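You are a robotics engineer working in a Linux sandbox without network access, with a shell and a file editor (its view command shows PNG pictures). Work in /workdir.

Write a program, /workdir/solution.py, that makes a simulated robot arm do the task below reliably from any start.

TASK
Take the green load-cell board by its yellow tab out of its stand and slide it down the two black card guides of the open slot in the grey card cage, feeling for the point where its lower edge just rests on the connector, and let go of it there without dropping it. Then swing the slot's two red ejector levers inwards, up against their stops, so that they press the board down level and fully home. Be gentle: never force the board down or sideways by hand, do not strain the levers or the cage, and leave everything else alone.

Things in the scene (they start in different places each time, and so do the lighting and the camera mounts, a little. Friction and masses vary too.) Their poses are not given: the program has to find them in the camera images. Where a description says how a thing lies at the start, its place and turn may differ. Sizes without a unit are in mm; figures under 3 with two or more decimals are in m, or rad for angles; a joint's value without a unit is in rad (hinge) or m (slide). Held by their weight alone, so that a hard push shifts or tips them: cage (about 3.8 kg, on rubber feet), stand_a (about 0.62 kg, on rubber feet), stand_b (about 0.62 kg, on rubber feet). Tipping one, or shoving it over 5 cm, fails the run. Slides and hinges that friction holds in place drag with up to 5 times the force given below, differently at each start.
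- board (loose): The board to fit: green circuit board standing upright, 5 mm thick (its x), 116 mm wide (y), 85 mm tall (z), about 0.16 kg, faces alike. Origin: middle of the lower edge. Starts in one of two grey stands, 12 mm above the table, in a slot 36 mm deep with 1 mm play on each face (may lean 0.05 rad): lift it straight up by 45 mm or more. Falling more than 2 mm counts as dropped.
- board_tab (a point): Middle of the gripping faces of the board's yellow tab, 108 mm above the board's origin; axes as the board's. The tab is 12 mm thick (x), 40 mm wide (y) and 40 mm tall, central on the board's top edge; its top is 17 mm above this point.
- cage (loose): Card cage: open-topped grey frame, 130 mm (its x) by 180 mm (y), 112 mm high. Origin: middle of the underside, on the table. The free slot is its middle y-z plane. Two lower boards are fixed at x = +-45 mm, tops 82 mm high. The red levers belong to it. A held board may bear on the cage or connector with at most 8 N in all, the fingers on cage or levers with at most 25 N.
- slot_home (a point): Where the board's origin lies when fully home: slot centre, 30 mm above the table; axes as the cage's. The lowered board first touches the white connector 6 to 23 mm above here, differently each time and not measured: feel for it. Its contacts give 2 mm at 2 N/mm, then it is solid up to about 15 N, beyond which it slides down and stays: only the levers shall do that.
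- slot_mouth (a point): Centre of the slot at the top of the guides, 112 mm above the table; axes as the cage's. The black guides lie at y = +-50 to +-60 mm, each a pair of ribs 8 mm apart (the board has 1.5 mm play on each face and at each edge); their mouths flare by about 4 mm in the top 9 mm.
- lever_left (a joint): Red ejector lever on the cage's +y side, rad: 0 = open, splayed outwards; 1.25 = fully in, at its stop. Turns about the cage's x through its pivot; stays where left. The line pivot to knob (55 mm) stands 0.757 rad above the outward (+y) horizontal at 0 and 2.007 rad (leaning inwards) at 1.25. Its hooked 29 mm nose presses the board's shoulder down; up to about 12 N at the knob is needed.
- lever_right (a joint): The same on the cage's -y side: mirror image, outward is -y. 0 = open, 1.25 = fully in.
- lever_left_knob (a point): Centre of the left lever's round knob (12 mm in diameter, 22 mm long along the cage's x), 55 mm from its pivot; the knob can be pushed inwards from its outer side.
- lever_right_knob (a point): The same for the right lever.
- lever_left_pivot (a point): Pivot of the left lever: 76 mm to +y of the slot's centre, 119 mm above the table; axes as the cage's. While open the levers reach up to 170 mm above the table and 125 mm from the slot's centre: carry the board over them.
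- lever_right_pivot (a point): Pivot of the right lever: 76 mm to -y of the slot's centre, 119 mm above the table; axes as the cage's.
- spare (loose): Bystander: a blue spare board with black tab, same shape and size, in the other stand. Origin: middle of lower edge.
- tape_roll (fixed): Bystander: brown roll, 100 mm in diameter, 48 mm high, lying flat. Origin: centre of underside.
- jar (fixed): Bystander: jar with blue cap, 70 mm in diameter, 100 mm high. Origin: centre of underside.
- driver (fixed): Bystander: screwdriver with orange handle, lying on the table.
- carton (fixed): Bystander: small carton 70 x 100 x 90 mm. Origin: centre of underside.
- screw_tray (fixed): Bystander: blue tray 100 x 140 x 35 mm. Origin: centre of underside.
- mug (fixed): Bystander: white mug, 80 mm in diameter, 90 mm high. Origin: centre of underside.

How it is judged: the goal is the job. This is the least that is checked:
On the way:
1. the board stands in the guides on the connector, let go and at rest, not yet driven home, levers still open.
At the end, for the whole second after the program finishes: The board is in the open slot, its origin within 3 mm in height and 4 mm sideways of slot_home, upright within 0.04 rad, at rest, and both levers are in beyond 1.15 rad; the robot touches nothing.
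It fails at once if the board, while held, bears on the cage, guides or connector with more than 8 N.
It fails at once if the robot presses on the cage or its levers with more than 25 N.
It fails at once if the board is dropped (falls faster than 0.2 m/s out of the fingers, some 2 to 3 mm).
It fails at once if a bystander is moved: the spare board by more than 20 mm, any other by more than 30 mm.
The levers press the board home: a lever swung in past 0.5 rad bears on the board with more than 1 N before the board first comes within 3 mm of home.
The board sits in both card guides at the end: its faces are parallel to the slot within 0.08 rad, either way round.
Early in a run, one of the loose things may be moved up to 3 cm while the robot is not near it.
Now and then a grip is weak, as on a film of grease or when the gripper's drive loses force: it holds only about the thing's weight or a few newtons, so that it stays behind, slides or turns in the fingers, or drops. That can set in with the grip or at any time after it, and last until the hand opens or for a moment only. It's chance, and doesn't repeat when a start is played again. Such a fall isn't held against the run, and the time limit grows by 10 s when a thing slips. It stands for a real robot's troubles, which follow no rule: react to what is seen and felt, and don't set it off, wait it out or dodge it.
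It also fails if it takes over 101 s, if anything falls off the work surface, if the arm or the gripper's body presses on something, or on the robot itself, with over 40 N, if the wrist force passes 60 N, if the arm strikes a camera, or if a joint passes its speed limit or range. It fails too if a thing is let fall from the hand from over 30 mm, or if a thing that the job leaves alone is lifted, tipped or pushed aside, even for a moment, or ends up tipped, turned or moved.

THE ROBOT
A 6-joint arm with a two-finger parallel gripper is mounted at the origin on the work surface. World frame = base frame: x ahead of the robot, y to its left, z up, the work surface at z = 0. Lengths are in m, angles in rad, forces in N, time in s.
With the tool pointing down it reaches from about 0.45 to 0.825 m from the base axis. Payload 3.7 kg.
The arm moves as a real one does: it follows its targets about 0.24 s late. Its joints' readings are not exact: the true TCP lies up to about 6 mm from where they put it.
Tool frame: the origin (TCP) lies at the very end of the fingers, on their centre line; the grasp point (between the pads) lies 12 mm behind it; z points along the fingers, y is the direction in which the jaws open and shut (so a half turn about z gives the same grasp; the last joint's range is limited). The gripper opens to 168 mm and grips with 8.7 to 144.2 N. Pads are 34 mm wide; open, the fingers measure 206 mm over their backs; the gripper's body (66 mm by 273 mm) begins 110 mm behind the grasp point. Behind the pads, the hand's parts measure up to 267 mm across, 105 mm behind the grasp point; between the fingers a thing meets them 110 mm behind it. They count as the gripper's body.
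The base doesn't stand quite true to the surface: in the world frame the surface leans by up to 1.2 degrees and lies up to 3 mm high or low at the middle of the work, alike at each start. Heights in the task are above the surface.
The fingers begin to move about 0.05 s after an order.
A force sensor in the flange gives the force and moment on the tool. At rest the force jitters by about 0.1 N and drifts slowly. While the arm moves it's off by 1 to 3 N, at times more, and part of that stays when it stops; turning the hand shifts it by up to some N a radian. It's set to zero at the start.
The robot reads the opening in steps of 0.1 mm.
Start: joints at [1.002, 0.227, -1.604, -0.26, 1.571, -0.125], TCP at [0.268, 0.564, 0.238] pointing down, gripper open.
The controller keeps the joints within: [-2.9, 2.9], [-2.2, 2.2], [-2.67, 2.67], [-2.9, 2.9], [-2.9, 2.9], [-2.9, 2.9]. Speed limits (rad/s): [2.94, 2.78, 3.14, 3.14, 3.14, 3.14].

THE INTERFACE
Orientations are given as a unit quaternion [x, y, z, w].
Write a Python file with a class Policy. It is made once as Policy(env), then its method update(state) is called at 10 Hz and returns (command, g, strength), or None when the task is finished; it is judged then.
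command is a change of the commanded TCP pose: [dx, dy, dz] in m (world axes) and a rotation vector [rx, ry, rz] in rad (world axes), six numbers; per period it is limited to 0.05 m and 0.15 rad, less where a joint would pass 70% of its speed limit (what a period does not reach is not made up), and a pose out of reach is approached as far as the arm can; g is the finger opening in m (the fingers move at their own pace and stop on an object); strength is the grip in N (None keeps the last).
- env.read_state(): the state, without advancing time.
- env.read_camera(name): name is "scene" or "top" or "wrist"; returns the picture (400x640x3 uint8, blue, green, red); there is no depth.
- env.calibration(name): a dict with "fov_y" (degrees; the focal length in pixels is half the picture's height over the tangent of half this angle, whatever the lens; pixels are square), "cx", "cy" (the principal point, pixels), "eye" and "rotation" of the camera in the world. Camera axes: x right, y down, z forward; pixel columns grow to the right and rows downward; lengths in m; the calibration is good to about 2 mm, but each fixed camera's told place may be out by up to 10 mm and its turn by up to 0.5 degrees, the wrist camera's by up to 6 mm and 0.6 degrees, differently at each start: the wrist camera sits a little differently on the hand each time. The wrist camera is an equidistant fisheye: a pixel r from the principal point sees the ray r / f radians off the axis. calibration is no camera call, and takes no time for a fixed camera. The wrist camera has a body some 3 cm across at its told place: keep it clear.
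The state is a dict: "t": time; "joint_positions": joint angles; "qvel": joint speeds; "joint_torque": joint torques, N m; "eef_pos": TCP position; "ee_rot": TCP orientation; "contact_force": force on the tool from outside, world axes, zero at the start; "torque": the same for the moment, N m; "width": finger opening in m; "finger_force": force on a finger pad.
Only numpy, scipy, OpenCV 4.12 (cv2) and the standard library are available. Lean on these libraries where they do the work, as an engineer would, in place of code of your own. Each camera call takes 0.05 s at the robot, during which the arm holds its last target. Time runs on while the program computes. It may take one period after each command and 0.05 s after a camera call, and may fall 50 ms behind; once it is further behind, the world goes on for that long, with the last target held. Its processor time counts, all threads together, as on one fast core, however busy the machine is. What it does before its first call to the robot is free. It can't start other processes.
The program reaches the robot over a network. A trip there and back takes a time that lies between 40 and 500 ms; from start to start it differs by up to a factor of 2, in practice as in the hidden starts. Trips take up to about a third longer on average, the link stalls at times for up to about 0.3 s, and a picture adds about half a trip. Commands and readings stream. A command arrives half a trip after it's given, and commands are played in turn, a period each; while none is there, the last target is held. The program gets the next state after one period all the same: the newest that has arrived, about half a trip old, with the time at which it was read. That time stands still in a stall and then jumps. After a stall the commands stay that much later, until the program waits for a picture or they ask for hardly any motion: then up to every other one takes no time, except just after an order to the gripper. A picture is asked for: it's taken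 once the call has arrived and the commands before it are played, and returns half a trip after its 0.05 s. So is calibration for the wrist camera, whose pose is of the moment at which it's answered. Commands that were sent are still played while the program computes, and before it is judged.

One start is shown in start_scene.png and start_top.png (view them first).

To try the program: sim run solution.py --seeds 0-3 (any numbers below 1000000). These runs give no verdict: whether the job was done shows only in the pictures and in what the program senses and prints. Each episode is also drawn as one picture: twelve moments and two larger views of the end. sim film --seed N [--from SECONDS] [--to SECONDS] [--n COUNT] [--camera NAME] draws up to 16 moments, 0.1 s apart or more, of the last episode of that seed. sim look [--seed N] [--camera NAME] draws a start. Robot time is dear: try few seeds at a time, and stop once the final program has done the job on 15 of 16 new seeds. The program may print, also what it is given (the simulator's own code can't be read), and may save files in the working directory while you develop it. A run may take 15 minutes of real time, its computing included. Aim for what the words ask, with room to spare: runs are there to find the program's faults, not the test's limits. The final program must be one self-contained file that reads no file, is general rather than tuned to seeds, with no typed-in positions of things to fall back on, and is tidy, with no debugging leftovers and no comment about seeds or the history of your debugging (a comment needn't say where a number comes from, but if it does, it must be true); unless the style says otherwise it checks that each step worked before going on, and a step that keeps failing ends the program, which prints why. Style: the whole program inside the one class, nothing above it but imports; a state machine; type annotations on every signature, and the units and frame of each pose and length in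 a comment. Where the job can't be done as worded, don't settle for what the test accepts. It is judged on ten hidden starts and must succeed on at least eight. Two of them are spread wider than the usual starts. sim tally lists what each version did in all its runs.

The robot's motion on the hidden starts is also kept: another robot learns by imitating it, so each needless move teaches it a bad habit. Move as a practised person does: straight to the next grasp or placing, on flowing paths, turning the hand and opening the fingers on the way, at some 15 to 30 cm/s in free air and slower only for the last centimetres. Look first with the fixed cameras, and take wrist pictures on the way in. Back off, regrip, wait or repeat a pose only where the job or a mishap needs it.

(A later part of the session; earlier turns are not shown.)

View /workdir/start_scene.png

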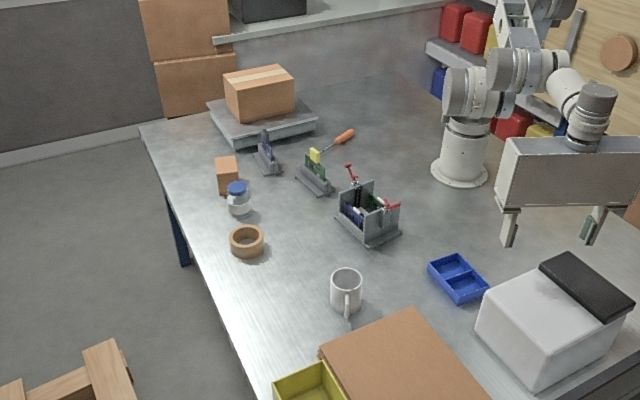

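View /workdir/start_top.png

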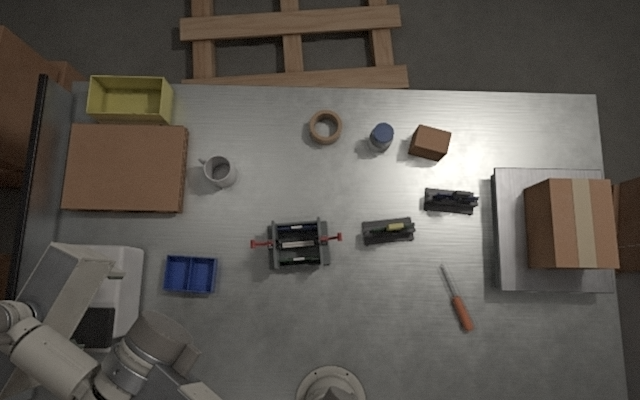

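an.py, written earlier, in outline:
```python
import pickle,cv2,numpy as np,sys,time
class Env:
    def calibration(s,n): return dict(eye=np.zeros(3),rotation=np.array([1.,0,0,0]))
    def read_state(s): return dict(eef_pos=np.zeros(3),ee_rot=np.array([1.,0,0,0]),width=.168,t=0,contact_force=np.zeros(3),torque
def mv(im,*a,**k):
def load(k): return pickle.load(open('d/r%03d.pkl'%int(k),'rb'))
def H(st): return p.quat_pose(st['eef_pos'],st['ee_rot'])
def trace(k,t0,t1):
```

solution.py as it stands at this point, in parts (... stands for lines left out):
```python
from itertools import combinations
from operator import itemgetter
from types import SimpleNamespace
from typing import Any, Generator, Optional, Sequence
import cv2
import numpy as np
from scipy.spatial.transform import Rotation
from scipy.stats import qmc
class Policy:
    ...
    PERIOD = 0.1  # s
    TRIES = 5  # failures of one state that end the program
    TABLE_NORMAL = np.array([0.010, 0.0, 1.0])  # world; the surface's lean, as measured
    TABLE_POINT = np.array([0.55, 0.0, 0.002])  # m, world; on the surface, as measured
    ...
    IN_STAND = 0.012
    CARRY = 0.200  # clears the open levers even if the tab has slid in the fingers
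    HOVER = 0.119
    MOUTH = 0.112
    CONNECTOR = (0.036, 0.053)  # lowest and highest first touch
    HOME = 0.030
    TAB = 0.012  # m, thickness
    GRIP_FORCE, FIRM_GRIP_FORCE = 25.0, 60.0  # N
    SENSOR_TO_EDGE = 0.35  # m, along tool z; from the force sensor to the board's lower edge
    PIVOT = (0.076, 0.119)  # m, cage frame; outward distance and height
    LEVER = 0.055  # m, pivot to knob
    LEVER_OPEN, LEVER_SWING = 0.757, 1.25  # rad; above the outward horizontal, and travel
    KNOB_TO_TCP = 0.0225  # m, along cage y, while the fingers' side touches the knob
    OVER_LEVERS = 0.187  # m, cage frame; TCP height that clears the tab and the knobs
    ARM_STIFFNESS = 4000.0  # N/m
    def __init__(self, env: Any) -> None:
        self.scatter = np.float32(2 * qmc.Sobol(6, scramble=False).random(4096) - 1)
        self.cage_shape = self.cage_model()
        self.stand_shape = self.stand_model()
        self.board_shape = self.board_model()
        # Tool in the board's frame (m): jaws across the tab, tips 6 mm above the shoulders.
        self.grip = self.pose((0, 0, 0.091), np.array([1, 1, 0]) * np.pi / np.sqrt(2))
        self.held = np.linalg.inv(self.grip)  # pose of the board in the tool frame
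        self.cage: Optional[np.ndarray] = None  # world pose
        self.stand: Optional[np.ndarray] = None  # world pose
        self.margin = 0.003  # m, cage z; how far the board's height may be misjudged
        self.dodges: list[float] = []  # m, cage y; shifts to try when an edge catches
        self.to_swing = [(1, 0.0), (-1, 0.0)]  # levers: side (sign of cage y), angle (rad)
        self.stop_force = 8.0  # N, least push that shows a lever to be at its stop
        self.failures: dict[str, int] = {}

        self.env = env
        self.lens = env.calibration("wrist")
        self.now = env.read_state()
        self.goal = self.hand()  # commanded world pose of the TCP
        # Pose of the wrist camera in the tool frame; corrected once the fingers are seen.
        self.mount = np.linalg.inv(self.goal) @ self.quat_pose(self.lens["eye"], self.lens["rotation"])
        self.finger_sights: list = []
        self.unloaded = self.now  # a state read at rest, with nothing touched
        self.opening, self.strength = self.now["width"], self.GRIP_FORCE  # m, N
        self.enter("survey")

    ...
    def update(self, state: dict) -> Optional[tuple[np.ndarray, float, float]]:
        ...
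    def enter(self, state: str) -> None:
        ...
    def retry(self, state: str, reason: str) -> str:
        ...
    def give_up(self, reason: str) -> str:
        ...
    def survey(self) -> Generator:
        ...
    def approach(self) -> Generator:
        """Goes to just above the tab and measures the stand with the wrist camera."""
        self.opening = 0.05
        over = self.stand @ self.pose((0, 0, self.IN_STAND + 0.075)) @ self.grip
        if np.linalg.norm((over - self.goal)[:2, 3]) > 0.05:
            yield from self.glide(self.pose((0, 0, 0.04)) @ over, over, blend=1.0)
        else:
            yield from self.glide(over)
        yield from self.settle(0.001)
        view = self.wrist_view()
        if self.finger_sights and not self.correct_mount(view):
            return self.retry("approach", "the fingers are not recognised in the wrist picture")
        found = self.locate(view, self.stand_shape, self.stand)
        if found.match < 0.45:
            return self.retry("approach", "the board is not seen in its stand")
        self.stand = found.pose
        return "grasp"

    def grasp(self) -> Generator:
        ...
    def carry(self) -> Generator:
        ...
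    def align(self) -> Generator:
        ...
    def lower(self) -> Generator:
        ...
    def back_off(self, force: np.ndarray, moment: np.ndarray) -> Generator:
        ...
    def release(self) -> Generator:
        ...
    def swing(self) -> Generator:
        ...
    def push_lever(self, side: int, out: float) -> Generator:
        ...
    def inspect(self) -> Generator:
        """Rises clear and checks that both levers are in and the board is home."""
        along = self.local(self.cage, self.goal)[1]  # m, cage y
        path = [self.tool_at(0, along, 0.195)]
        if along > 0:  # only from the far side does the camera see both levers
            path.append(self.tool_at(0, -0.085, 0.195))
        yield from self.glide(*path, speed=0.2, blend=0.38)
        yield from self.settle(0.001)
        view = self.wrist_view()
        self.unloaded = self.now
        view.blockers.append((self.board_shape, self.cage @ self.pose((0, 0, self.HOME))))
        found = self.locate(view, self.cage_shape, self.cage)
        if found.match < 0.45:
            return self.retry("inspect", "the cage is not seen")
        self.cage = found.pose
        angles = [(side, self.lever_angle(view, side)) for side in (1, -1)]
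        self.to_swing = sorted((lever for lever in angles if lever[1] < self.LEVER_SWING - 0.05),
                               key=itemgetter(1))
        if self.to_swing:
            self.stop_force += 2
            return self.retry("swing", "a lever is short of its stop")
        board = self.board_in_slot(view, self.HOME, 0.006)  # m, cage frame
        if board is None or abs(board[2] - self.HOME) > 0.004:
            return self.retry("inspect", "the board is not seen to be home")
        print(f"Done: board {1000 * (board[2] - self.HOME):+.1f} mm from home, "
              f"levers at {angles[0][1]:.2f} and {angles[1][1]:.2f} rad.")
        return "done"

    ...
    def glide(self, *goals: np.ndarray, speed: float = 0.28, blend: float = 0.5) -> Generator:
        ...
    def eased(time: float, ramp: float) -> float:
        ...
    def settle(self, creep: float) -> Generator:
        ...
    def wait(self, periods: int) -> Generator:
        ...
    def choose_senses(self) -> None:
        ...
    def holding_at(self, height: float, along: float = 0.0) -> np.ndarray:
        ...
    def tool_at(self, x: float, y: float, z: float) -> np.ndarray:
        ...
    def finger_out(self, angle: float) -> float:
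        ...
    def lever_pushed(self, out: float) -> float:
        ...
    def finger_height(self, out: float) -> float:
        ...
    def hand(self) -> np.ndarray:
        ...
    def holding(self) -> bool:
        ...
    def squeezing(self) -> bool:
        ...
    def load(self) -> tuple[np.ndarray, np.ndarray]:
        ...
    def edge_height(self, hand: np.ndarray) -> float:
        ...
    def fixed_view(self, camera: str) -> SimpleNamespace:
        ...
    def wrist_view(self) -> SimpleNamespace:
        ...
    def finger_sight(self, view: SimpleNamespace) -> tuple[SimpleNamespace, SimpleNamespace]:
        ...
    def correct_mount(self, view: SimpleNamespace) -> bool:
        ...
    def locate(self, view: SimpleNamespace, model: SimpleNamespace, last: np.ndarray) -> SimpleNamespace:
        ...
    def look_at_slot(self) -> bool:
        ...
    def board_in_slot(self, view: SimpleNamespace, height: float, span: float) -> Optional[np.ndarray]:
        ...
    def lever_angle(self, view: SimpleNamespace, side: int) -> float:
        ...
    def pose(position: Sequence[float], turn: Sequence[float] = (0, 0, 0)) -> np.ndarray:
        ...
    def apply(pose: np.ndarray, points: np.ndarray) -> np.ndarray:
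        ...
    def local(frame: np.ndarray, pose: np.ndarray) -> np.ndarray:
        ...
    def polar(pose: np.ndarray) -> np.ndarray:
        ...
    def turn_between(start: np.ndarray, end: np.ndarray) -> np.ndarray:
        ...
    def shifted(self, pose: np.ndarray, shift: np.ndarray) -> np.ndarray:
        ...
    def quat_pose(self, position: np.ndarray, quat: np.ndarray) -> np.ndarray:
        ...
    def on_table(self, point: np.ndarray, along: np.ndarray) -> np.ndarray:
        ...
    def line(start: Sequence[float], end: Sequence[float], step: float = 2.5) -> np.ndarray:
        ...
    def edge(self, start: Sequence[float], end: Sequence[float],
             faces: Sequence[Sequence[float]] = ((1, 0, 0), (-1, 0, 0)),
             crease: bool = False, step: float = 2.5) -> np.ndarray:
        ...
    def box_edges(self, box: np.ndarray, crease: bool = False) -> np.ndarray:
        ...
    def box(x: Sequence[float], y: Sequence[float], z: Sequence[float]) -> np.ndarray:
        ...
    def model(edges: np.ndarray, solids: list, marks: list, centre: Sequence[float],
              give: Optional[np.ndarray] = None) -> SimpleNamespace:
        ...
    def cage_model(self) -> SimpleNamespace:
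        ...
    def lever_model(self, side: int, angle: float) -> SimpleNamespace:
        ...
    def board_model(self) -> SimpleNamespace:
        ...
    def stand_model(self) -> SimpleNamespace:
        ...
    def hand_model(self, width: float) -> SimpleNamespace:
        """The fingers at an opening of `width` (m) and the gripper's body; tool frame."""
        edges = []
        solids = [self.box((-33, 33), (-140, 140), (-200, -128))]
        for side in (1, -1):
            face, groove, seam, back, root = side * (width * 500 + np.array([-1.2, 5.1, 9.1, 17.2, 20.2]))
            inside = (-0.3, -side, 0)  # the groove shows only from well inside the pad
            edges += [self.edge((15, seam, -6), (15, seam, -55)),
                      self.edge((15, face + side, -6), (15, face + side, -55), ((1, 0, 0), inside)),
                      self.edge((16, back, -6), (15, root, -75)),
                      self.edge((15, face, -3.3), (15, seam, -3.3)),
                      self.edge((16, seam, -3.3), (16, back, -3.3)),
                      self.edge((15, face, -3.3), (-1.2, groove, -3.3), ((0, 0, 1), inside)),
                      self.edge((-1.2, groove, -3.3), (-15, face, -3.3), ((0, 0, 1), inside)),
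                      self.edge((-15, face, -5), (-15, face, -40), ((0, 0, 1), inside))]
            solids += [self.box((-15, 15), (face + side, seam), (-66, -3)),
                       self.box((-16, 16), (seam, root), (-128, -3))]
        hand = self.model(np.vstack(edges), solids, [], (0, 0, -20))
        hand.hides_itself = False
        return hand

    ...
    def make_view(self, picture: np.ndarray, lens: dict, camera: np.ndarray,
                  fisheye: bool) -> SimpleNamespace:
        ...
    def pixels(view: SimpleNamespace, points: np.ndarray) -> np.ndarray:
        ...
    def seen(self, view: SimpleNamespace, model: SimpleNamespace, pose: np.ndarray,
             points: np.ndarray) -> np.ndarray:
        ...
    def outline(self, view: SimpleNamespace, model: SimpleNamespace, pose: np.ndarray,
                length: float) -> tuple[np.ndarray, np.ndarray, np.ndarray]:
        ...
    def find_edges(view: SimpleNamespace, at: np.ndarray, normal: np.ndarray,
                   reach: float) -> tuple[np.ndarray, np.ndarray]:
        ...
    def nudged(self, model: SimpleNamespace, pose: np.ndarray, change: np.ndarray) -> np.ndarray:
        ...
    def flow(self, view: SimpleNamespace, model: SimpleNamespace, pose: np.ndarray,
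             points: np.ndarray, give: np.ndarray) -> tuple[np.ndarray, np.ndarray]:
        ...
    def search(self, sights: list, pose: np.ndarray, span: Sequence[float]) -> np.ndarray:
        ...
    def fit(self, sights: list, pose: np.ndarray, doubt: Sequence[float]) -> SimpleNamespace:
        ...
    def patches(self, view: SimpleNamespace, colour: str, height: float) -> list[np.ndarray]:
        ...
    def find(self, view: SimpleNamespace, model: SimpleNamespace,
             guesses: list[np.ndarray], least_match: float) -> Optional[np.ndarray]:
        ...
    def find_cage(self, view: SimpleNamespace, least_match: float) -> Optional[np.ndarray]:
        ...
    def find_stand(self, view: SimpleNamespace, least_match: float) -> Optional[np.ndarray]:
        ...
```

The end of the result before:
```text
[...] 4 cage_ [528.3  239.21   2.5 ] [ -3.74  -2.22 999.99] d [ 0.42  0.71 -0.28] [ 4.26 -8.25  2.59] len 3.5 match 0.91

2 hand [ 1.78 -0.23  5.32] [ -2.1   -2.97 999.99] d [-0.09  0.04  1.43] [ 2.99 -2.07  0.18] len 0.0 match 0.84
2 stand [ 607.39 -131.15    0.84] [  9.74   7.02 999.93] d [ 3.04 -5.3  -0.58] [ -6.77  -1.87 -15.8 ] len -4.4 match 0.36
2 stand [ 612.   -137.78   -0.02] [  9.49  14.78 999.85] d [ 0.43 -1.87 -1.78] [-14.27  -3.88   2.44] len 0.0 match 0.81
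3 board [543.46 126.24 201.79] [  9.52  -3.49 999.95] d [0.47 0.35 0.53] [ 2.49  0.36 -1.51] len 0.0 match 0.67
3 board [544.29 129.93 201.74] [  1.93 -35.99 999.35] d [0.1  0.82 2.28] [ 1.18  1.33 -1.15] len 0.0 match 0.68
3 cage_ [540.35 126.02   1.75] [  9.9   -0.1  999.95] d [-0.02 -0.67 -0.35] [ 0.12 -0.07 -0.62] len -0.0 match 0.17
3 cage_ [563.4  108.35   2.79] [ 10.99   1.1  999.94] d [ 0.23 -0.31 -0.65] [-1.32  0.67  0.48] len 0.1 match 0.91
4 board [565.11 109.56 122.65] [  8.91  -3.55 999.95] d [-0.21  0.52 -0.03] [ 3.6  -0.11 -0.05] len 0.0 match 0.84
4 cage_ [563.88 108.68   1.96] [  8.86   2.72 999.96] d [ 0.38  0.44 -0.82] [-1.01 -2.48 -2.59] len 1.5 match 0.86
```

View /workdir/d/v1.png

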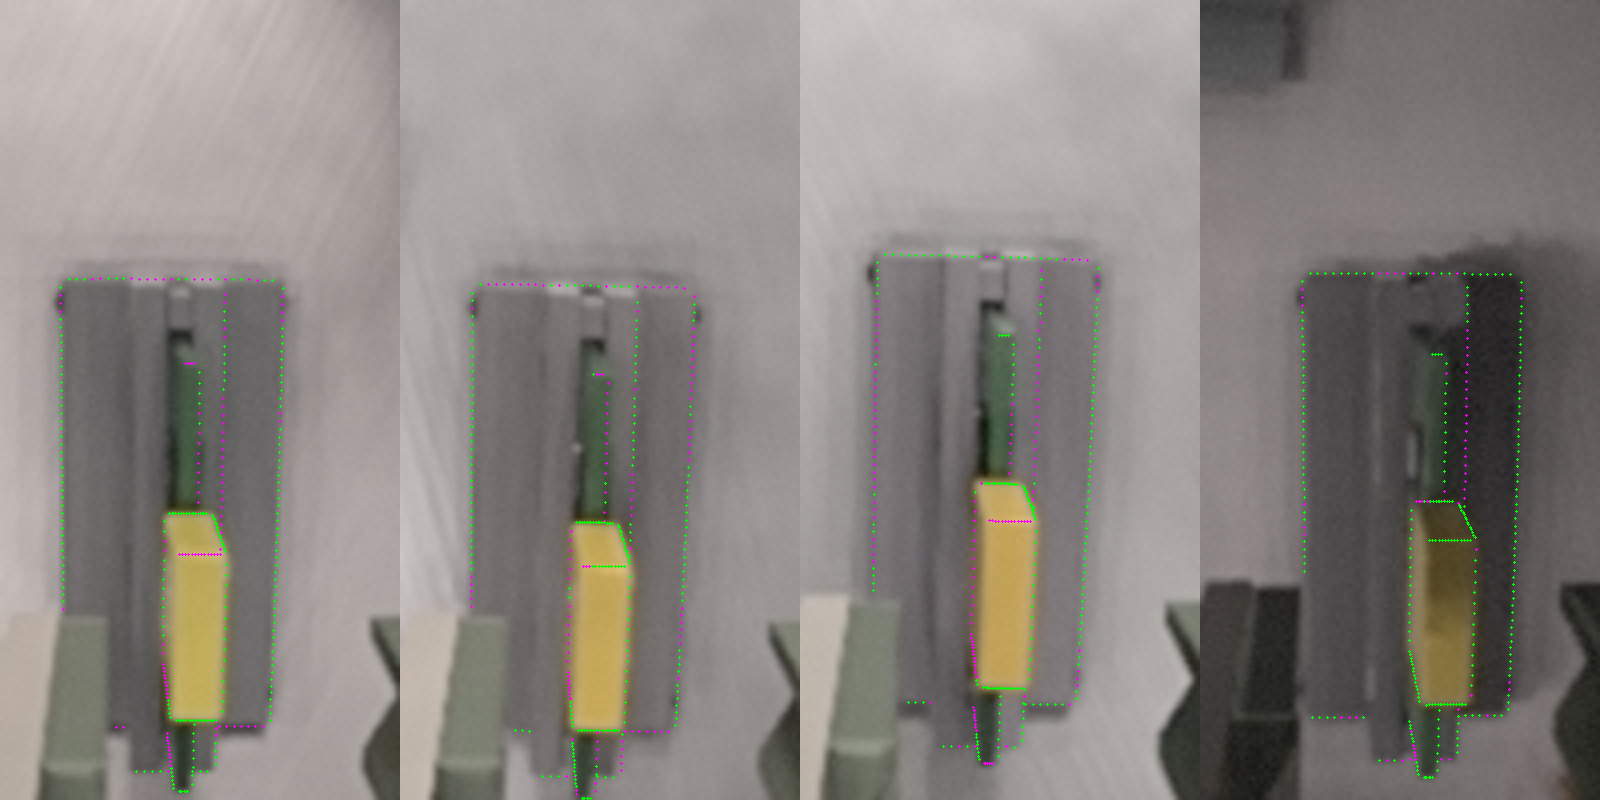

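```bash
cd /workdir && sed -i 's/(-140, 140), (-200, -128))\]/(-140, 140), (-200, -134))]/' solution.py && cat > z2.py <<'E'
from an import *
ims=[];ims2=[]
def level(T): 
    L=p.on_table(T[:3,3],T[:3,1]);return L
for k in (2,3,4,5,6):
    P,L,F=load(k);q=P[2];f=max([f for f in F if f['pic']==2 and f['name']=='stand_shape'],key=lambda f:f['match'])
    v=p.make_view(q['im'],q['c'],f['camera'],True);v.blockers=[(p.hand_model(q['st']['width']),H(q['st']))]
    c=p.apply(f['pose'],p.stand_shape.centre)
    S=p.fit([(v,p.stand_shape)],p.on_table(c,f['pose'][:3,1]),(.003,.003,.002,1e-4,1e-4,.02,.004))
    print(k,'stand',S.pose[:3,3]*1e3,'%.2f %.1f'%(S.match,S.length*1e3),'old',f['pose'][:3,3]*1e3,'%.2f'%f['match'], 'ydir',S.pose[:2,1])
    ims2.append(draw(p,v,[(p.stand_shape,S.pose,S.length)],(100,200),4,(345,170)))
    g=[l for l in L if l['state']=='carry'][0]
    held=np.linalg.inv(H(g['st']))@S.pose@p.pose((0,0,.012))
    r=p.turn_between(p.grip.T,held); print('  held0',held[:3,3]*1e3,r*1e3)
    tab=p.apply(held,np.array([0,0,.108]));tab[1]=0
    held[:3,:3]=p.pose((0,0,0),(0,r[1],0))[:3,:3]@p.grip[:3,:3].T;held[:3,3]=tab-held[:3,:3]@[0,0,.108]
    for i in (3,4):
        q=P[i];h=H(q['st']);v=p.make_view(q['im'],q['c'],h@q['mount'],True);v.blockers=[(p.hand_model(q['st']['width']),h)]
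        b=p.fit([(v,p.board_shape)],h@held,(.0005,.002,.003,.003,.003,.003,1e-4))
        d=np.linalg.inv(h@held)@b.pose
        v.blockers.append((p.board_shape,b.pose))
        cf=max([f for f in F if f['pic']==i and f['name']=='cage_shape'],key=lambda f:f['match'])['pose']
        out=[]
        for t in (1e-4,.003,.01):
            C=p.fit([(v,p.cage_shape)],p.on_table(p.apply(cf,p.cage_shape.centre),cf[:3,1]),(.003,.003,.003,t,t,.02,.004))
            lo=[l for l in L if l['state']=='lower'][8]
            e=p.local(C.pose,H(lo['st'])@np.linalg.inv(h)@b.pose)*1e3
            out.append('%s m%.2f n%s z%.1f'%(e,C.match,C.pose[:2,2]*1e3,C.pose[2,3]*1e3))
        print('  ',i,'b',p.apply(d,p.board_shape.centre)*1e3-[0,0,108],p.turn_of(d)*1e3,'%.2f'%b.match,'\n       ',' | '.join(out))
        v.blockers.pop()
        ims.append(draw(p,v,[(p.board_shape,b.pose,0)],(50,150),6,(355,215)))
sheet(ims,5);sheet(ims2,5,'d/v1.png')
E
python3 z2.py
```

View /workdir/d/v0.png

View /workdir/d/v1.png

```text
2 stand [ 490.11 -102.5     1.29] 0.63 1.1 old [ 490.9  -104.06   -0.28] 0.68 ydir [-0.42  0.91]
  held0 [ 1.43 -0.66 90.33] [ 0.77 13.48  1.95]
   3 b [-0.19  0.48 -0.69] [-0.93 -0.26 -0.11] 0.71 
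        [ -0.69   1.31 114.56] m0.88 n[10. -0.] z3.0 | [ -0.68   1.31 114.53] m0.88 n[ 9.6  -0.21] z3.0 | [ -0.64   1.29 114.43] m0.89 n[ 8.54 -1.29] z3.1
   4 b [-0.25  0.12 -1.32] [-1.12 -0.72 -0.14] 0.60 
        [ -0.86   0.49 113.71] m0.82 n[10. -0.] z3.2 | [ -0.84   0.49 113.66] m0.82 n[ 9.4  -0.55] z3.2 | [ -0.83   0.47 113.47] m0.82 n[ 8.2  -3.84] z3.4
3 stand [ 490.08 -102.56    1.22] 0.63 1.1 old [ 490.84 -104.09   -0.29] 0.68 ydir [-0.42  0.91]
  held0 [ 1.6  -0.85 90.74] [ 1.28 13.85  1.75]
   3 b [ 0.06 -0.26 -2.41] [-0.83  0.51  0.21] 0.72 
        [  0.31   1.92 114.63] m0.88 n[10. -0.] z2.6 | [  0.33   1.92 114.6 ] m0.88 n[ 9.61 -0.23] z2.7 | [  0.34   1.92 114.54] m0.88 n[ 8.93 -1.04] z2.7
   4 b [-0.01 -0.35 -2.56] [ 0.34 -0.46 -0.33] 0.61 
        [  0.07   1.2  113.6 ] m0.81 n[10. -0.] z3.5 | [  0.1    1.2  113.55] m0.81 n[ 9.19 -0.54] z3.5 | [  0.15   1.19 113.4 ] m0.82 n[ 7.08 -3.24] z3.7
4 stand [ 481.99 -314.77    1.93] 0.64 -0.5 old [ 481.83 -315.39    1.76] 0.65 ydir [0.28 0.96]
  held0 [ 0.33 -0.48 92.04] [1.73 6.49 0.07]
   3 b [ 0.03  0.04 -3.35] [ 0.98 -1.19 -0.43] 0.88 
        [ -0.39  -0.42 112.65] m0.88 n[10.  0.] z2.4 | [ -0.32  -0.42 112.68] m0.87 n[8.1  0.05] z2.4 | [  0.04  -0.4  112.74] m0.86 n[-1.42 -0.4 ] z2.3
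   4 b [-0.34  0.88 -0.84] [ 1.99 -1.25  0.36] 0.76 
        [ -0.69   0.32 115.7 ] m0.91 n[10. -0.] z1.9 | [ -0.5    0.3  115.46] m0.90 n[ 5.95 -0.88] z2.1 | [  0.27   0.26 114.82] m0.92 n[-11.26  -5.54] z2.8
5 stand [ 570.14 -252.66    0.99] 0.61 -0.1 old [ 569.83 -255.4    -5.24] 0.60 ydir [0.46 0.89]
  held0 [ 1.85 -1.44 85.93] [ 4.84  7.44 -3.62]
   3 b [-0.69  2.64  4.6 ] [0.42 0.55 0.53] 0.76 
        [ -0.     0.88 124.87] m0.88 n[10.  0.] z1.7 | [  0.01   0.87 124.87] m0.89 n[9.76 0.02] z1.7 | [  0.1    0.87 124.82] m0.89 n[7.83 0.06] z1.7
   4 b [ 0.14  0.52 -2.89] [0.54 1.39 0.83] 0.75 
        [  0.34  -2.15 115.73] m0.91 n[10.  0.] z3.4 | [  0.35  -2.15 115.74] m0.91 n[9.86 0.18] z3.4 | [  0.37  -2.14 115.83] m0.90 n[9.27 1.44] z3.3
6 stand [ 612.36 -136.57   -1.2 ] 0.68 -0.5 old [ 612.   -137.78   -0.02] 0.81 ydir [0.23 0.97]
  held0 [ 0.65 -0.49 93.34] [ 5.18 13.12 -2.09]
   3 b [0.61 0.28 0.47] [ 0.61  0.42 -1.36] 0.77 
        [  0.33   1.18 112.51] m0.91 n[10.  0.] z2.6 | [  0.32   1.18 112.5 ] m0.91 n[10.37  0.5 ] z2.6 | [  0.3    1.19 112.58] m0.91 n[11.8  3.8] z2.6
   4 b [0.38 0.17 0.17] [ 0.6   0.23 -0.96] 0.83 
        [ -0.07   0.5  112.82] m0.86 n[10.  0.] z2.0 | [ -0.03   0.51 112.83] m0.86 n[9.13 0.76] z2.0 | [  0.09   0.53 112.97] m0.87 n[7.26 5.17] z1.9
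```

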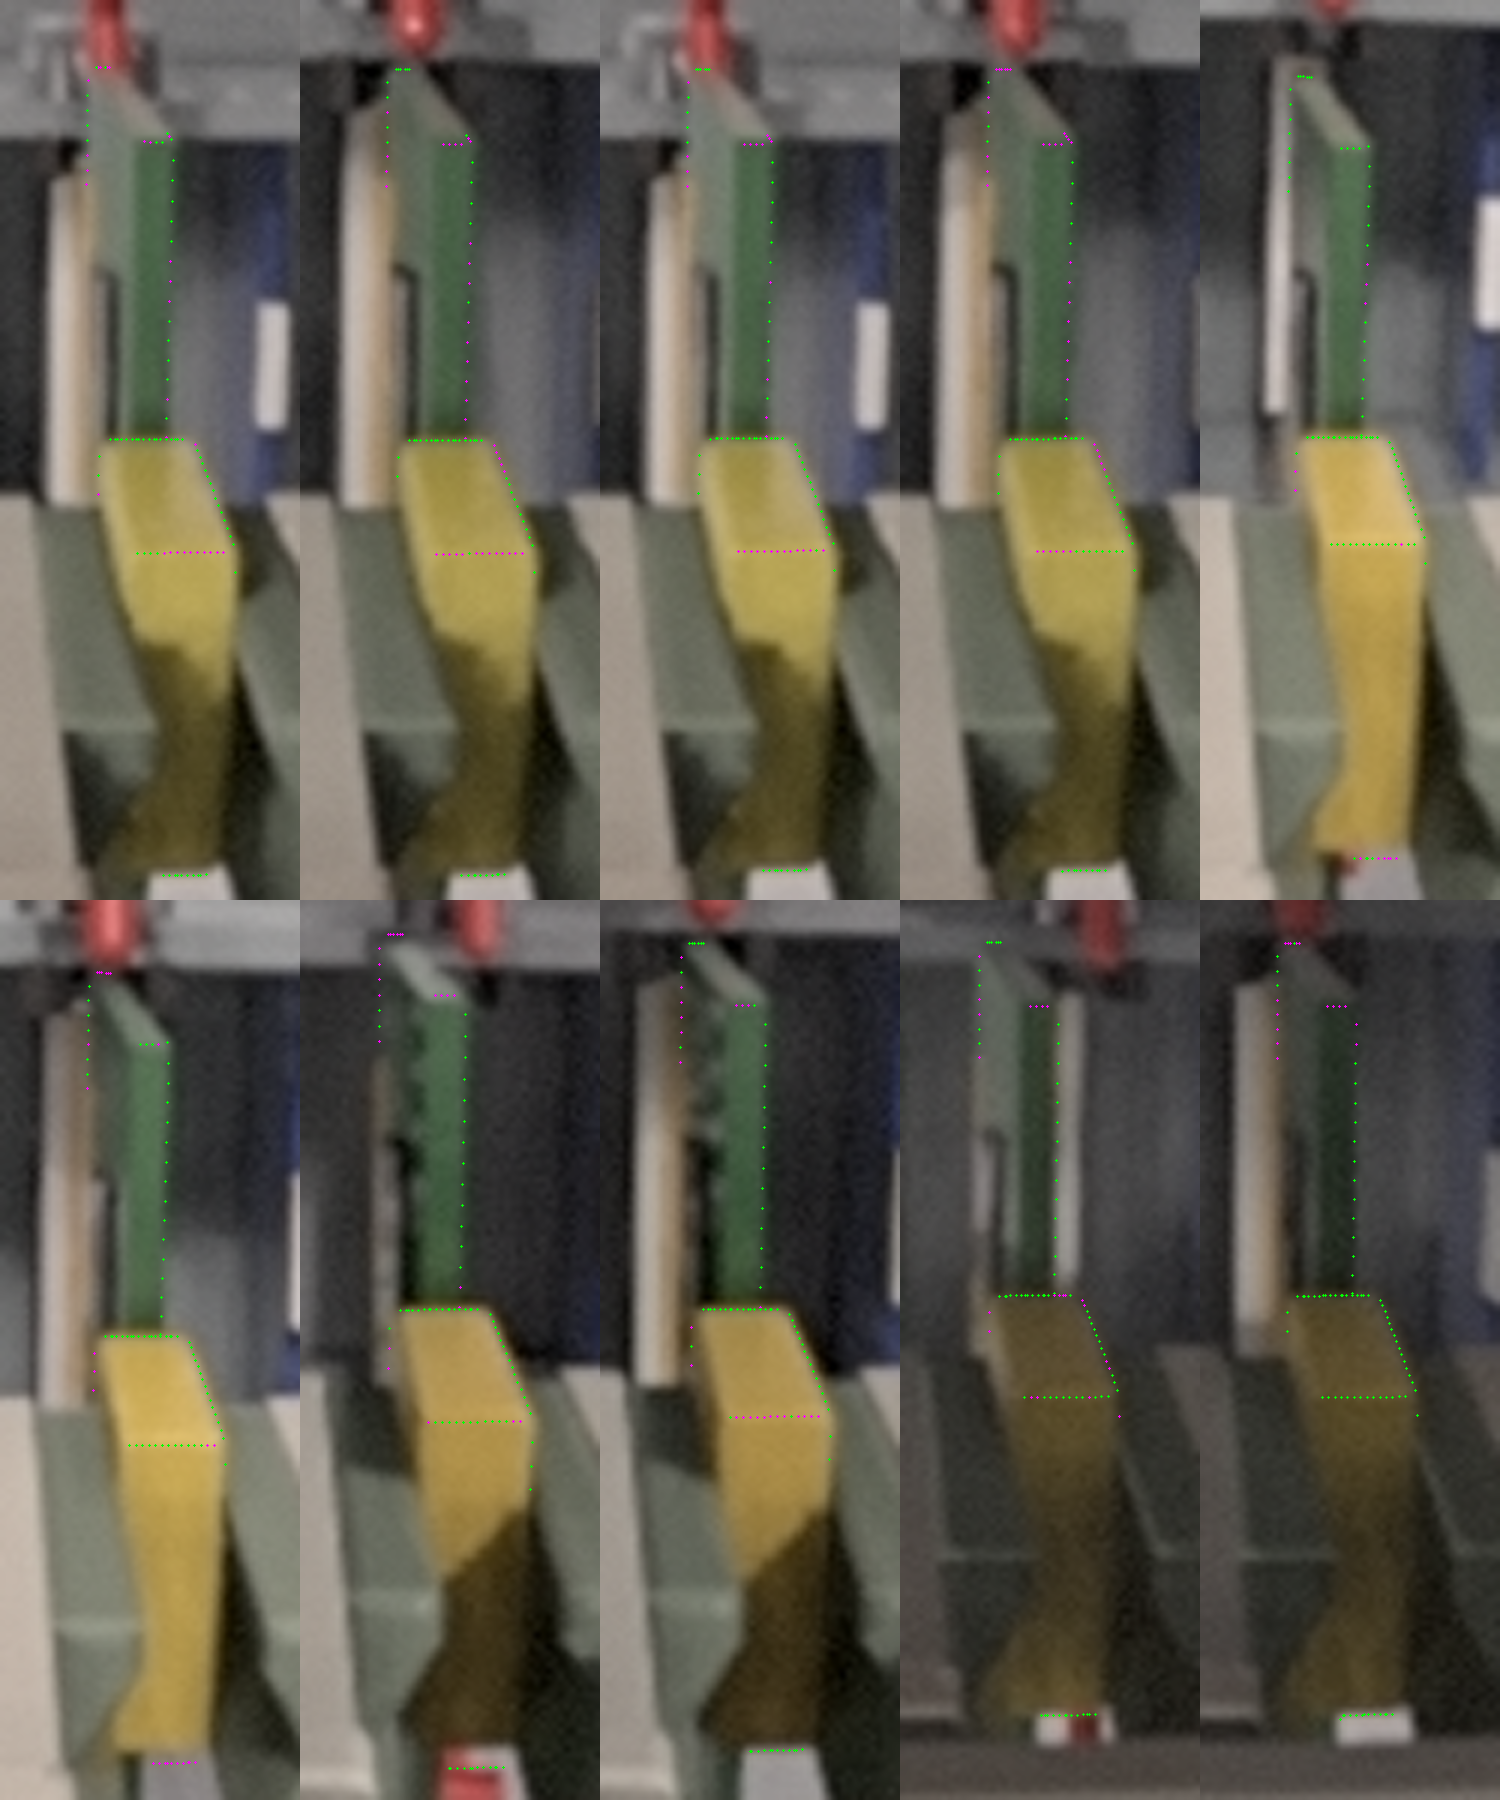

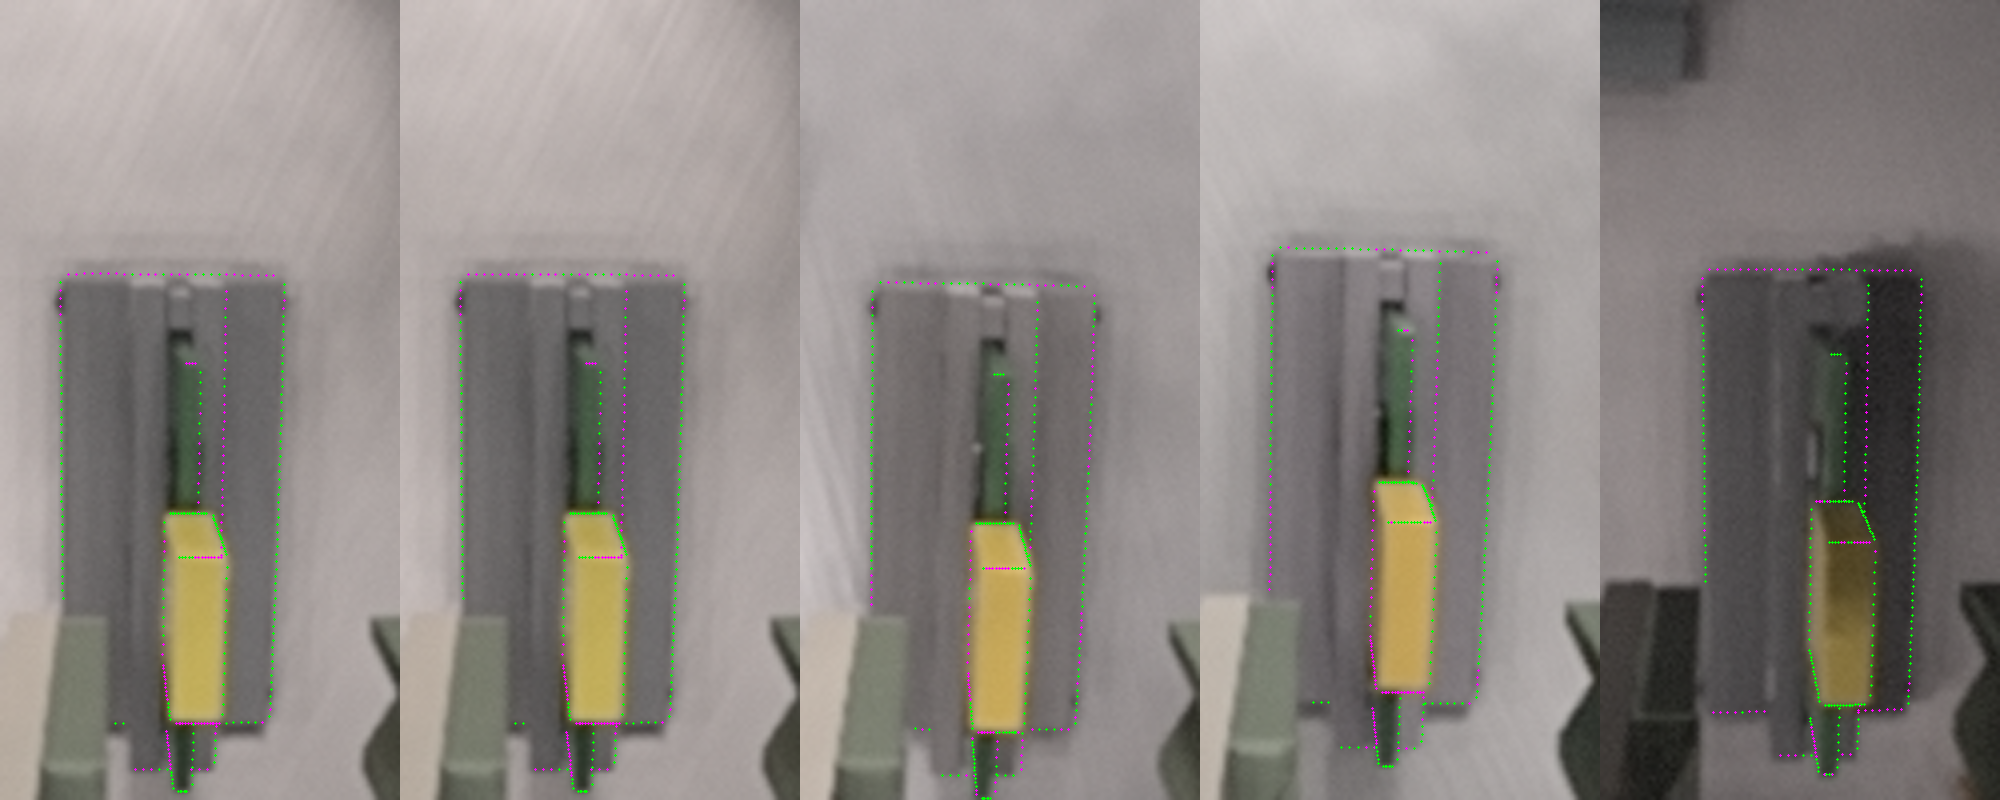

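```bash
cd /workdir && python3 an.py 6 22 50 | grep -v lower | awk 'NR%2==0' | sed 's/bz.*F/F/; s/T \[.*//' | cut -c1-130
```

```text
24.10 releas tcp [ -0.78  -0.15 131.48] lead [ 0.25 -0.2   0.36] F [ 0.24 -0.29  2.76] 
24.52 swing tcp [ -0.51  -0.05 132.17] lead [ 0.   -0.3   2.35] F [0. 0. 0.] 
24.72 swing tcp [ -0.43  -0.03 132.37] lead [ 0.26 -0.32 36.59] F [ 0.24 -0.12  0.3 ] 
24.92 swing tcp [ -1.36  -0.11 137.59] lead [ 1.97  4.5  49.41] F [-0.09 -0.48 -3.07] 
25.12 swing tcp [  0.45   0.77 166.32] lead [ 2.97 32.56 20.7 ] F [ 0.8  -0.35 -0.17] 
25.32 swing tcp [  2.81   6.73 186.04] lead [ 1.82 78.37  0.99] F [-0.01 -2.36 -0.03] 
25.52 swing tcp [  4.1   34.5  187.37] lead [-2.19 95.15 -0.36] F [ 0.94 -3.2  -1.07] 
25.72 swing tcp [  4.64  81.2  186.89] lead [-4.57 64.73 -2.45] F [ 0.66 -0.18 -0.53] 
25.91 swing tcp [  1.71 122.17 185.62] lead [ -1.71  24.31 -27.72] F [1.15 1.04 0.11] 
26.12 swing tcp [  0.12 142.22 181.45] lead [ -0.12   4.26 -35.68] F [-0.6   0.46  1.19] 
26.32 swing tcp [  0.89 145.59 162.59] lead [ -0.89  -2.11 -16.81] F [-0.75 -0.47 -0.58] 
26.51 swing tcp [ -0.17 145.7  148.33] lead [ 0.17 -8.22 -1.39] F [-0.49 -0.06 -0.45] 
26.72 swing tcp [ -0.35 144.39 146.6 ] lead [  0.35 -12.92   6.33] F [0.22 0.2  0.55] 
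26.92 swing tcp [  0.3  138.81 148.39] lead [ -0.3  -13.33   9.14] F [ 0.08  0.75 -0.09] 
27.12 swing tcp [  0.14 133.55 153.33] lead [ -0.05 -12.22   6.16] F [ 1.16  6.37 -5.01] 
27.32 swing tcp [  0.19 127.84 157.76] lead [  0.01 -10.84   3.76] F [ 1.71  5.8  -4.94] 
27.51 swing tcp [  0.2  123.57 160.24] lead [  0.07 -10.77   2.84] F [ 1.44  6.21 -4.23] 
27.72 swing tcp [  0.29 119.2  162.46] lead [  0.06 -10.7    1.81] F [ 1.52  6.39 -3.66] 
27.92 swing tcp [  0.33 115.03 164.19] lead [  0.07 -10.42   0.78] F [ 0.73  6.94 -2.78] 
28.12 swing tcp [  0.4  110.9  165.51] lead [ 0.02 -9.97 -0.21] F [ 0.18  7.23 -2.82] 
28.32 swing tcp [  0.45 107.09 166.4 ] lead [-0.   -9.86 -1.  ] F [ 0.72  6.54 -1.26] 
28.51 swing tcp [  0.42 103.59 166.94] lead [ 0.08 -9.6  -1.58] F [0.65 7.4  0.63] 
28.72 swing tcp [  0.52  99.96 167.32] lead [-0.03 -9.29 -2.  ] F [-0.08  7.09  2.54] 
28.92 swing tcp [  0.53  96.95 167.51] lead [-0.05 -8.7  -2.47] F [-0.18  9.27  2.93] 
29.12 swing tcp [  0.37  94.55 167.66] lead [ 0.17 -7.79 -3.12] F [ 1.57 13.68  1.44] 
29.31 swing tcp [  0.41  92.37 167.59] lead [ 0.23 -7.   -3.48] F [ 1.64 12.53  2.33] 
29.52 swing tcp [  0.55  90.71 167.39] lead [ 0.1  -6.74 -3.58] F [-0.07 12.21  4.63] 
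29.72 swing tcp [  0.68  89.43 167.18] lead [-0.11 -6.87 -3.57] F [-1.34 11.99  6.91] 
29.91 swing tcp [  0.75  88.16 167.01] lead [-0.28 -7.04 -3.54] F [-1.75 11.78  8.1 ] 
30.12 swing tcp [  0.7   86.7  166.81] lead [-0.32 -7.05 -3.5 ] F [-1.54 11.73  7.91] 
30.31 swing tcp [  0.65  85.29 166.61] lead [-0.31 -7.04 -3.59] F [-0.38 12.29  6.55] 
30.52 swing tcp [  0.57  83.71 166.36] lead [-0.21 -6.87 -3.76] F [ 0.59 12.65  5.53] 
30.71 swing tcp [  0.54  82.32 166.02] lead [-0.11 -6.38 -3.77] F [ 1.05 12.66  5.18] 
30.92 swing tcp [  0.58  80.91 165.67] lead [-0.12 -5.46 -3.64] F [ 0.6  12.4   5.22] 
31.12 swing tcp [  0.63  79.95 165.36] lead [-0.15 -5.   -3.54] F [ 0.17 12.03  5.76] 
31.30 swing tcp [  0.69  79.39 165.16] lead [-0.22 -4.94 -3.49] F [-0.2  11.75  6.7 ] 
31.51 swing tcp [  0.7   78.9  164.96] lead [-0.26 -4.96 -3.39] F [-0.84 11.17  7.49] 
31.72 swing tcp [  0.69  78.35 164.78] lead [-0.29 -4.91 -3.3 ] F [-0.65 11.33  7.39] 
31.90 swing tcp [  0.66  77.9  164.65] lead [-0.26 -4.96 -3.32] F [ 0.07 11.28  6.18] 
32.12 swing tcp [  0.59  77.37 164.47] lead [-0.18 -4.92 -3.33] F [ 0.09 11.77  5.83] 
32.31 swing tcp [  0.62  77.19 164.52] lead [-0.2   1.   -3.48] F [ 0.53 13.84  5.87] 
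32.52 swing tcp [  0.6   77.1  164.51] lead [-0.18  6.1  -3.46] F [ 0.52 15.01  5.84] 
32.72 swing tcp [  1.05  77.83 163.68] lead [-0.75  5.37  4.82] F [0.05 1.39 1.74] 
32.92 swing tcp [  0.54  81.32 161.72] lead [-0.43  1.5  23.5 ] F [ 0.02 -1.06 -0.55] 
33.12 swing tcp [ -0.    82.67 168.15] lead [  2.57 -12.31  18.87] F [ 0.12 -0.45 -1.6 ] 
33.32 swing tcp [  0.91  82.86 183.43] lead [  7.47 -50.34   3.63] F [0.93 0.81 1.13] 
33.51 swing tcp [  3.03  71.48 187.36] lead [  9.18 -93.22  -0.28] F [-0.72  2.56  0.23] 
33.72 swing tcp [  7.74  34.68 186.78] lead [   2.87 -110.73    0.29] F [1.53 1.8  1.78] 
33.84 swing tcp [ 10.95   4.08 187.42] lead [  -5.96 -125.17   -0.39] F [ 1.86  2.91 -0.55] 
34.12 swing tcp [ 12.33 -62.79 188.77] lead [-11.6  -80.37  -1.77] F [ 0.79 -1.91 -1.03] 
34.32 swing tcp [  9.94 -79.72 186.91] lead [ -9.94 -66.76 -13.86] F [ 1.25  1.74 -0.53] 
34.52 swing tcp [   5.7  -113.86  187.18] lead [ -5.7  -32.62 -39.46] F [ 1.13 -1.97  0.86] 
34.71 swing tcp [   2.67 -137.21  187.74] lead [ -2.67  -8.27 -41.92] F [-0.12 -1.1   0.66] 
34.92 swing tcp [   1.54 -143.94  174.54] lead [ -1.54   3.46 -28.7 ] F [ 0.01 -1.07  1.14] 
35.12 swing tcp [  -0.73 -145.02  152.32] lead [ 0.73 10.54 -2.21] F [ 0.17  0.04 -1.19] 
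35.32 swing tcp [   0.3  -144.89  147.77] lead [-0.3  16.41  7.58] F [ 0.44 -0.87 -0.19] 
35.52 swing tcp [  -0.09 -140.75  146.92] lead [ 0.09 18.27 12.5 ] F [-0.26 -0.76 -0.75] 
35.72 swing tcp [  -0.17 -134.74  149.52] lead [ 0.17 18.26 13.06] F [ 0.52 -0.37 -0.79] 
35.92 swing tcp [  -0.26 -130.57  154.3 ] lead [ 0.36 18.05  9.16] F [ 1.87 -7.56 -6.15] 
36.12 swing tcp [  -0.05 -125.3   158.64] lead [ 0.12 15.19  5.21] F [-1.63 -9.19 -2.9 ] 
36.31 swing tcp [   0.21 -120.19  161.95] lead [-0.33 11.75  2.24] F [ -3.88 -11.82   2.38] 
36.52 swing tcp [   0.53 -116.07  164.07] lead [-1.09  9.03  0.61] F [ -8.42 -13.93   6.4 ] 
36.72 swing tcp [   0.69 -113.4   165.23] lead [-1.83  7.76  0.15] F [-10.14 -14.5    9.02] 
36.92 swing tcp [   0.8  -111.53  165.89] lead [-2.45  7.29  0.23] F [ -8.28 -13.77   9.94] 
37.12 swing tcp [   0.71 -110.07  166.35] lead [-2.76  7.23  0.46] F [ -5.46 -14.21   9.77] 
37.27 swing tcp [   0.53 -108.99  166.75] lead [-2.84  7.56  0.68] F [ -4.15 -13.44   9.55] 
37.52 swing tcp [  -0.05 -107.18  167.55] lead [-2.2   6.57  0.09] F [  2.28 -11.26   3.94] 
37.72 swing tcp [  -0.43 -105.77  168.14] lead [-1.54  7.33 -0.29] F [ 5.94 -9.52  0.16] 
37.92 swing tcp [  -0.66 -104.34  168.66] lead [-0.86  8.18 -1.02] F [ 7.46 -9.62 -2.63] 
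38.12 swing tcp [  -0.8  -102.41  169.27] lead [-0.29  8.73 -1.95] F [ 6.91 -8.96 -4.27] 
38.30 swing tcp [  -0.49 -100.35  169.53] lead [-0.27  8.87 -2.6 ] F [  4.47 -10.02  -0.8 ] 
38.52 swing tcp [  0.04 -97.8  169.62] lead [-0.78  8.29 -2.77] F [ -1.35 -10.47   6.71] 
38.71 swing tcp [  0.31 -95.41 169.45] lead [-1.17  7.72 -2.52] F [ -1.83 -10.37   8.51] 
38.83 swing tcp [  0.48 -94.   169.24] lead [-1.5   8.3  -2.27] F [ -2.5  -10.24   8.61] 
39.12 swing tcp [  0.51 -91.11 169.16] lead [-1.63  7.6  -2.23] F [-1.24 -9.37  8.47] 
39.31 swing tcp [  0.45 -89.24 169.21] lead [-1.63  8.06 -2.5 ] F [-0.77 -9.22  6.89] 
39.52 swing tcp [  0.32 -87.12 169.15] lead [-1.5   8.25 -2.85] F [ 0.27 -9.27  5.59] 
39.72 swing tcp [  0.21 -84.9  168.99] lead [-1.29  7.49 -3.  ] F [ 1.93 -9.11  5.56] 
39.92 swing tcp [  0.19 -82.59 168.71] lead [-1.2   5.89 -2.87] F [ 1.19 -9.01  5.56] 
40.11 swing tcp [  0.2  -80.58 168.36] lead [-1.15  4.37 -2.6 ] F [ 0.8  -8.7   5.74] 
40.19 swing tcp [  0.21 -79.92 168.25] lead [-1.14  3.97 -2.53] F [ 0.81 -8.55  5.7 ] 
40.52 swing tcp [  0.26 -78.32 167.89] lead [-1.15  2.87 -2.25] F [ 0.47 -8.88  5.98] 
40.72 swing tcp [  0.28 -77.96 167.81] lead [-1.14  3.01 -2.26] F [ 0.67 -8.75  5.95] 
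40.92 swing tcp [  0.25 -77.61 167.66] lead [-1.07  3.15 -2.2 ] F [ 0.56 -8.97  5.9 ] 
41.11 swing tcp [  0.28 -77.11 167.6 ] lead [-1.08  3.15 -2.24] F [ 0.18 -8.53  5.8 ] 
41.32 swing tcp [  0.29 -76.62 167.48] lead [-1.08  3.17 -2.25] F [ 0.46 -8.49  5.44] 
41.52 swing tcp [  0.27 -76.12 167.33] lead [-1.04  3.17 -2.23] F [ 0.36 -8.77  5.39] 
41.72 swing tcp [  0.32 -75.65 167.23] lead [-1.08  3.2  -2.28] F [ 0.06 -9.11  5.5 ] 
41.91 swing tcp [  0.32 -75.2  167.07] lead [-1.07  3.25 -2.24] F [ -0.09 -10.02   6.35] 
42.12 swing tcp [  0.34 -74.72 166.95] lead [-1.13  3.27 -2.23] F [ -0.76 -10.38   6.77] 
42.32 swing tcp [  0.36 -74.24 166.82] lead [-1.18  3.29 -2.22] F [ -0.56 -10.25   6.85] 
42.50 swing tcp [  0.37 -73.83 166.72] lead [-1.22  3.38 -2.24] F [ -0.5  -10.77   6.96] 
42.71 swing tcp [  0.35 -73.35 166.62] lead [-1.23  3.39 -2.28] F [ -0.12 -11.21   6.76] 
42.90 swing tcp [  0.23 -72.91 166.35] lead [-1.06  3.45 -2.27] F [  0.97 -10.16   5.71] 
43.12 swing tcp [  0.33 -72.62 166.28] lead [-1.12  3.66 -2.38] F [  0.48 -12.08   6.33] 
43.30 swing tcp [  0.47 -72.47 166.19] lead [-1.28 -1.   -2.36] F [ -1.07 -13.61   7.96] 
43.52 swing tcp [  0.65 -72.34 166.11] lead [-1.46 -6.13 -2.28] F [ -3.02 -15.29  10.31] 
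43.72 inspec tcp [  0.69 -72.7  165.97] lead [-1.25 -5.77  7.43] F [-1.61 -6.91  6.98] 
43.91 inspec tcp [ -0.51 -75.08 164.97] lead [ 0.47 -3.39 28.43] F [ 1.12 -0.49 -1.44] 
44.12 inspec tcp [ -1.68 -77.68 169.32] lead [ 1.68 -0.8  25.68] F [ 0.94 -0.26 -1.34] 
44.32 inspec tcp [  0.67 -77.66 188.02] lead [-0.67 -0.81  6.98] F [-0.77 -0.15 -0.45] 
44.51 inspec tcp [  0.42 -77.91 194.42] lead [-0.42 -0.57  0.58] F [ 0.24 -0.35 -0.2 ]
```

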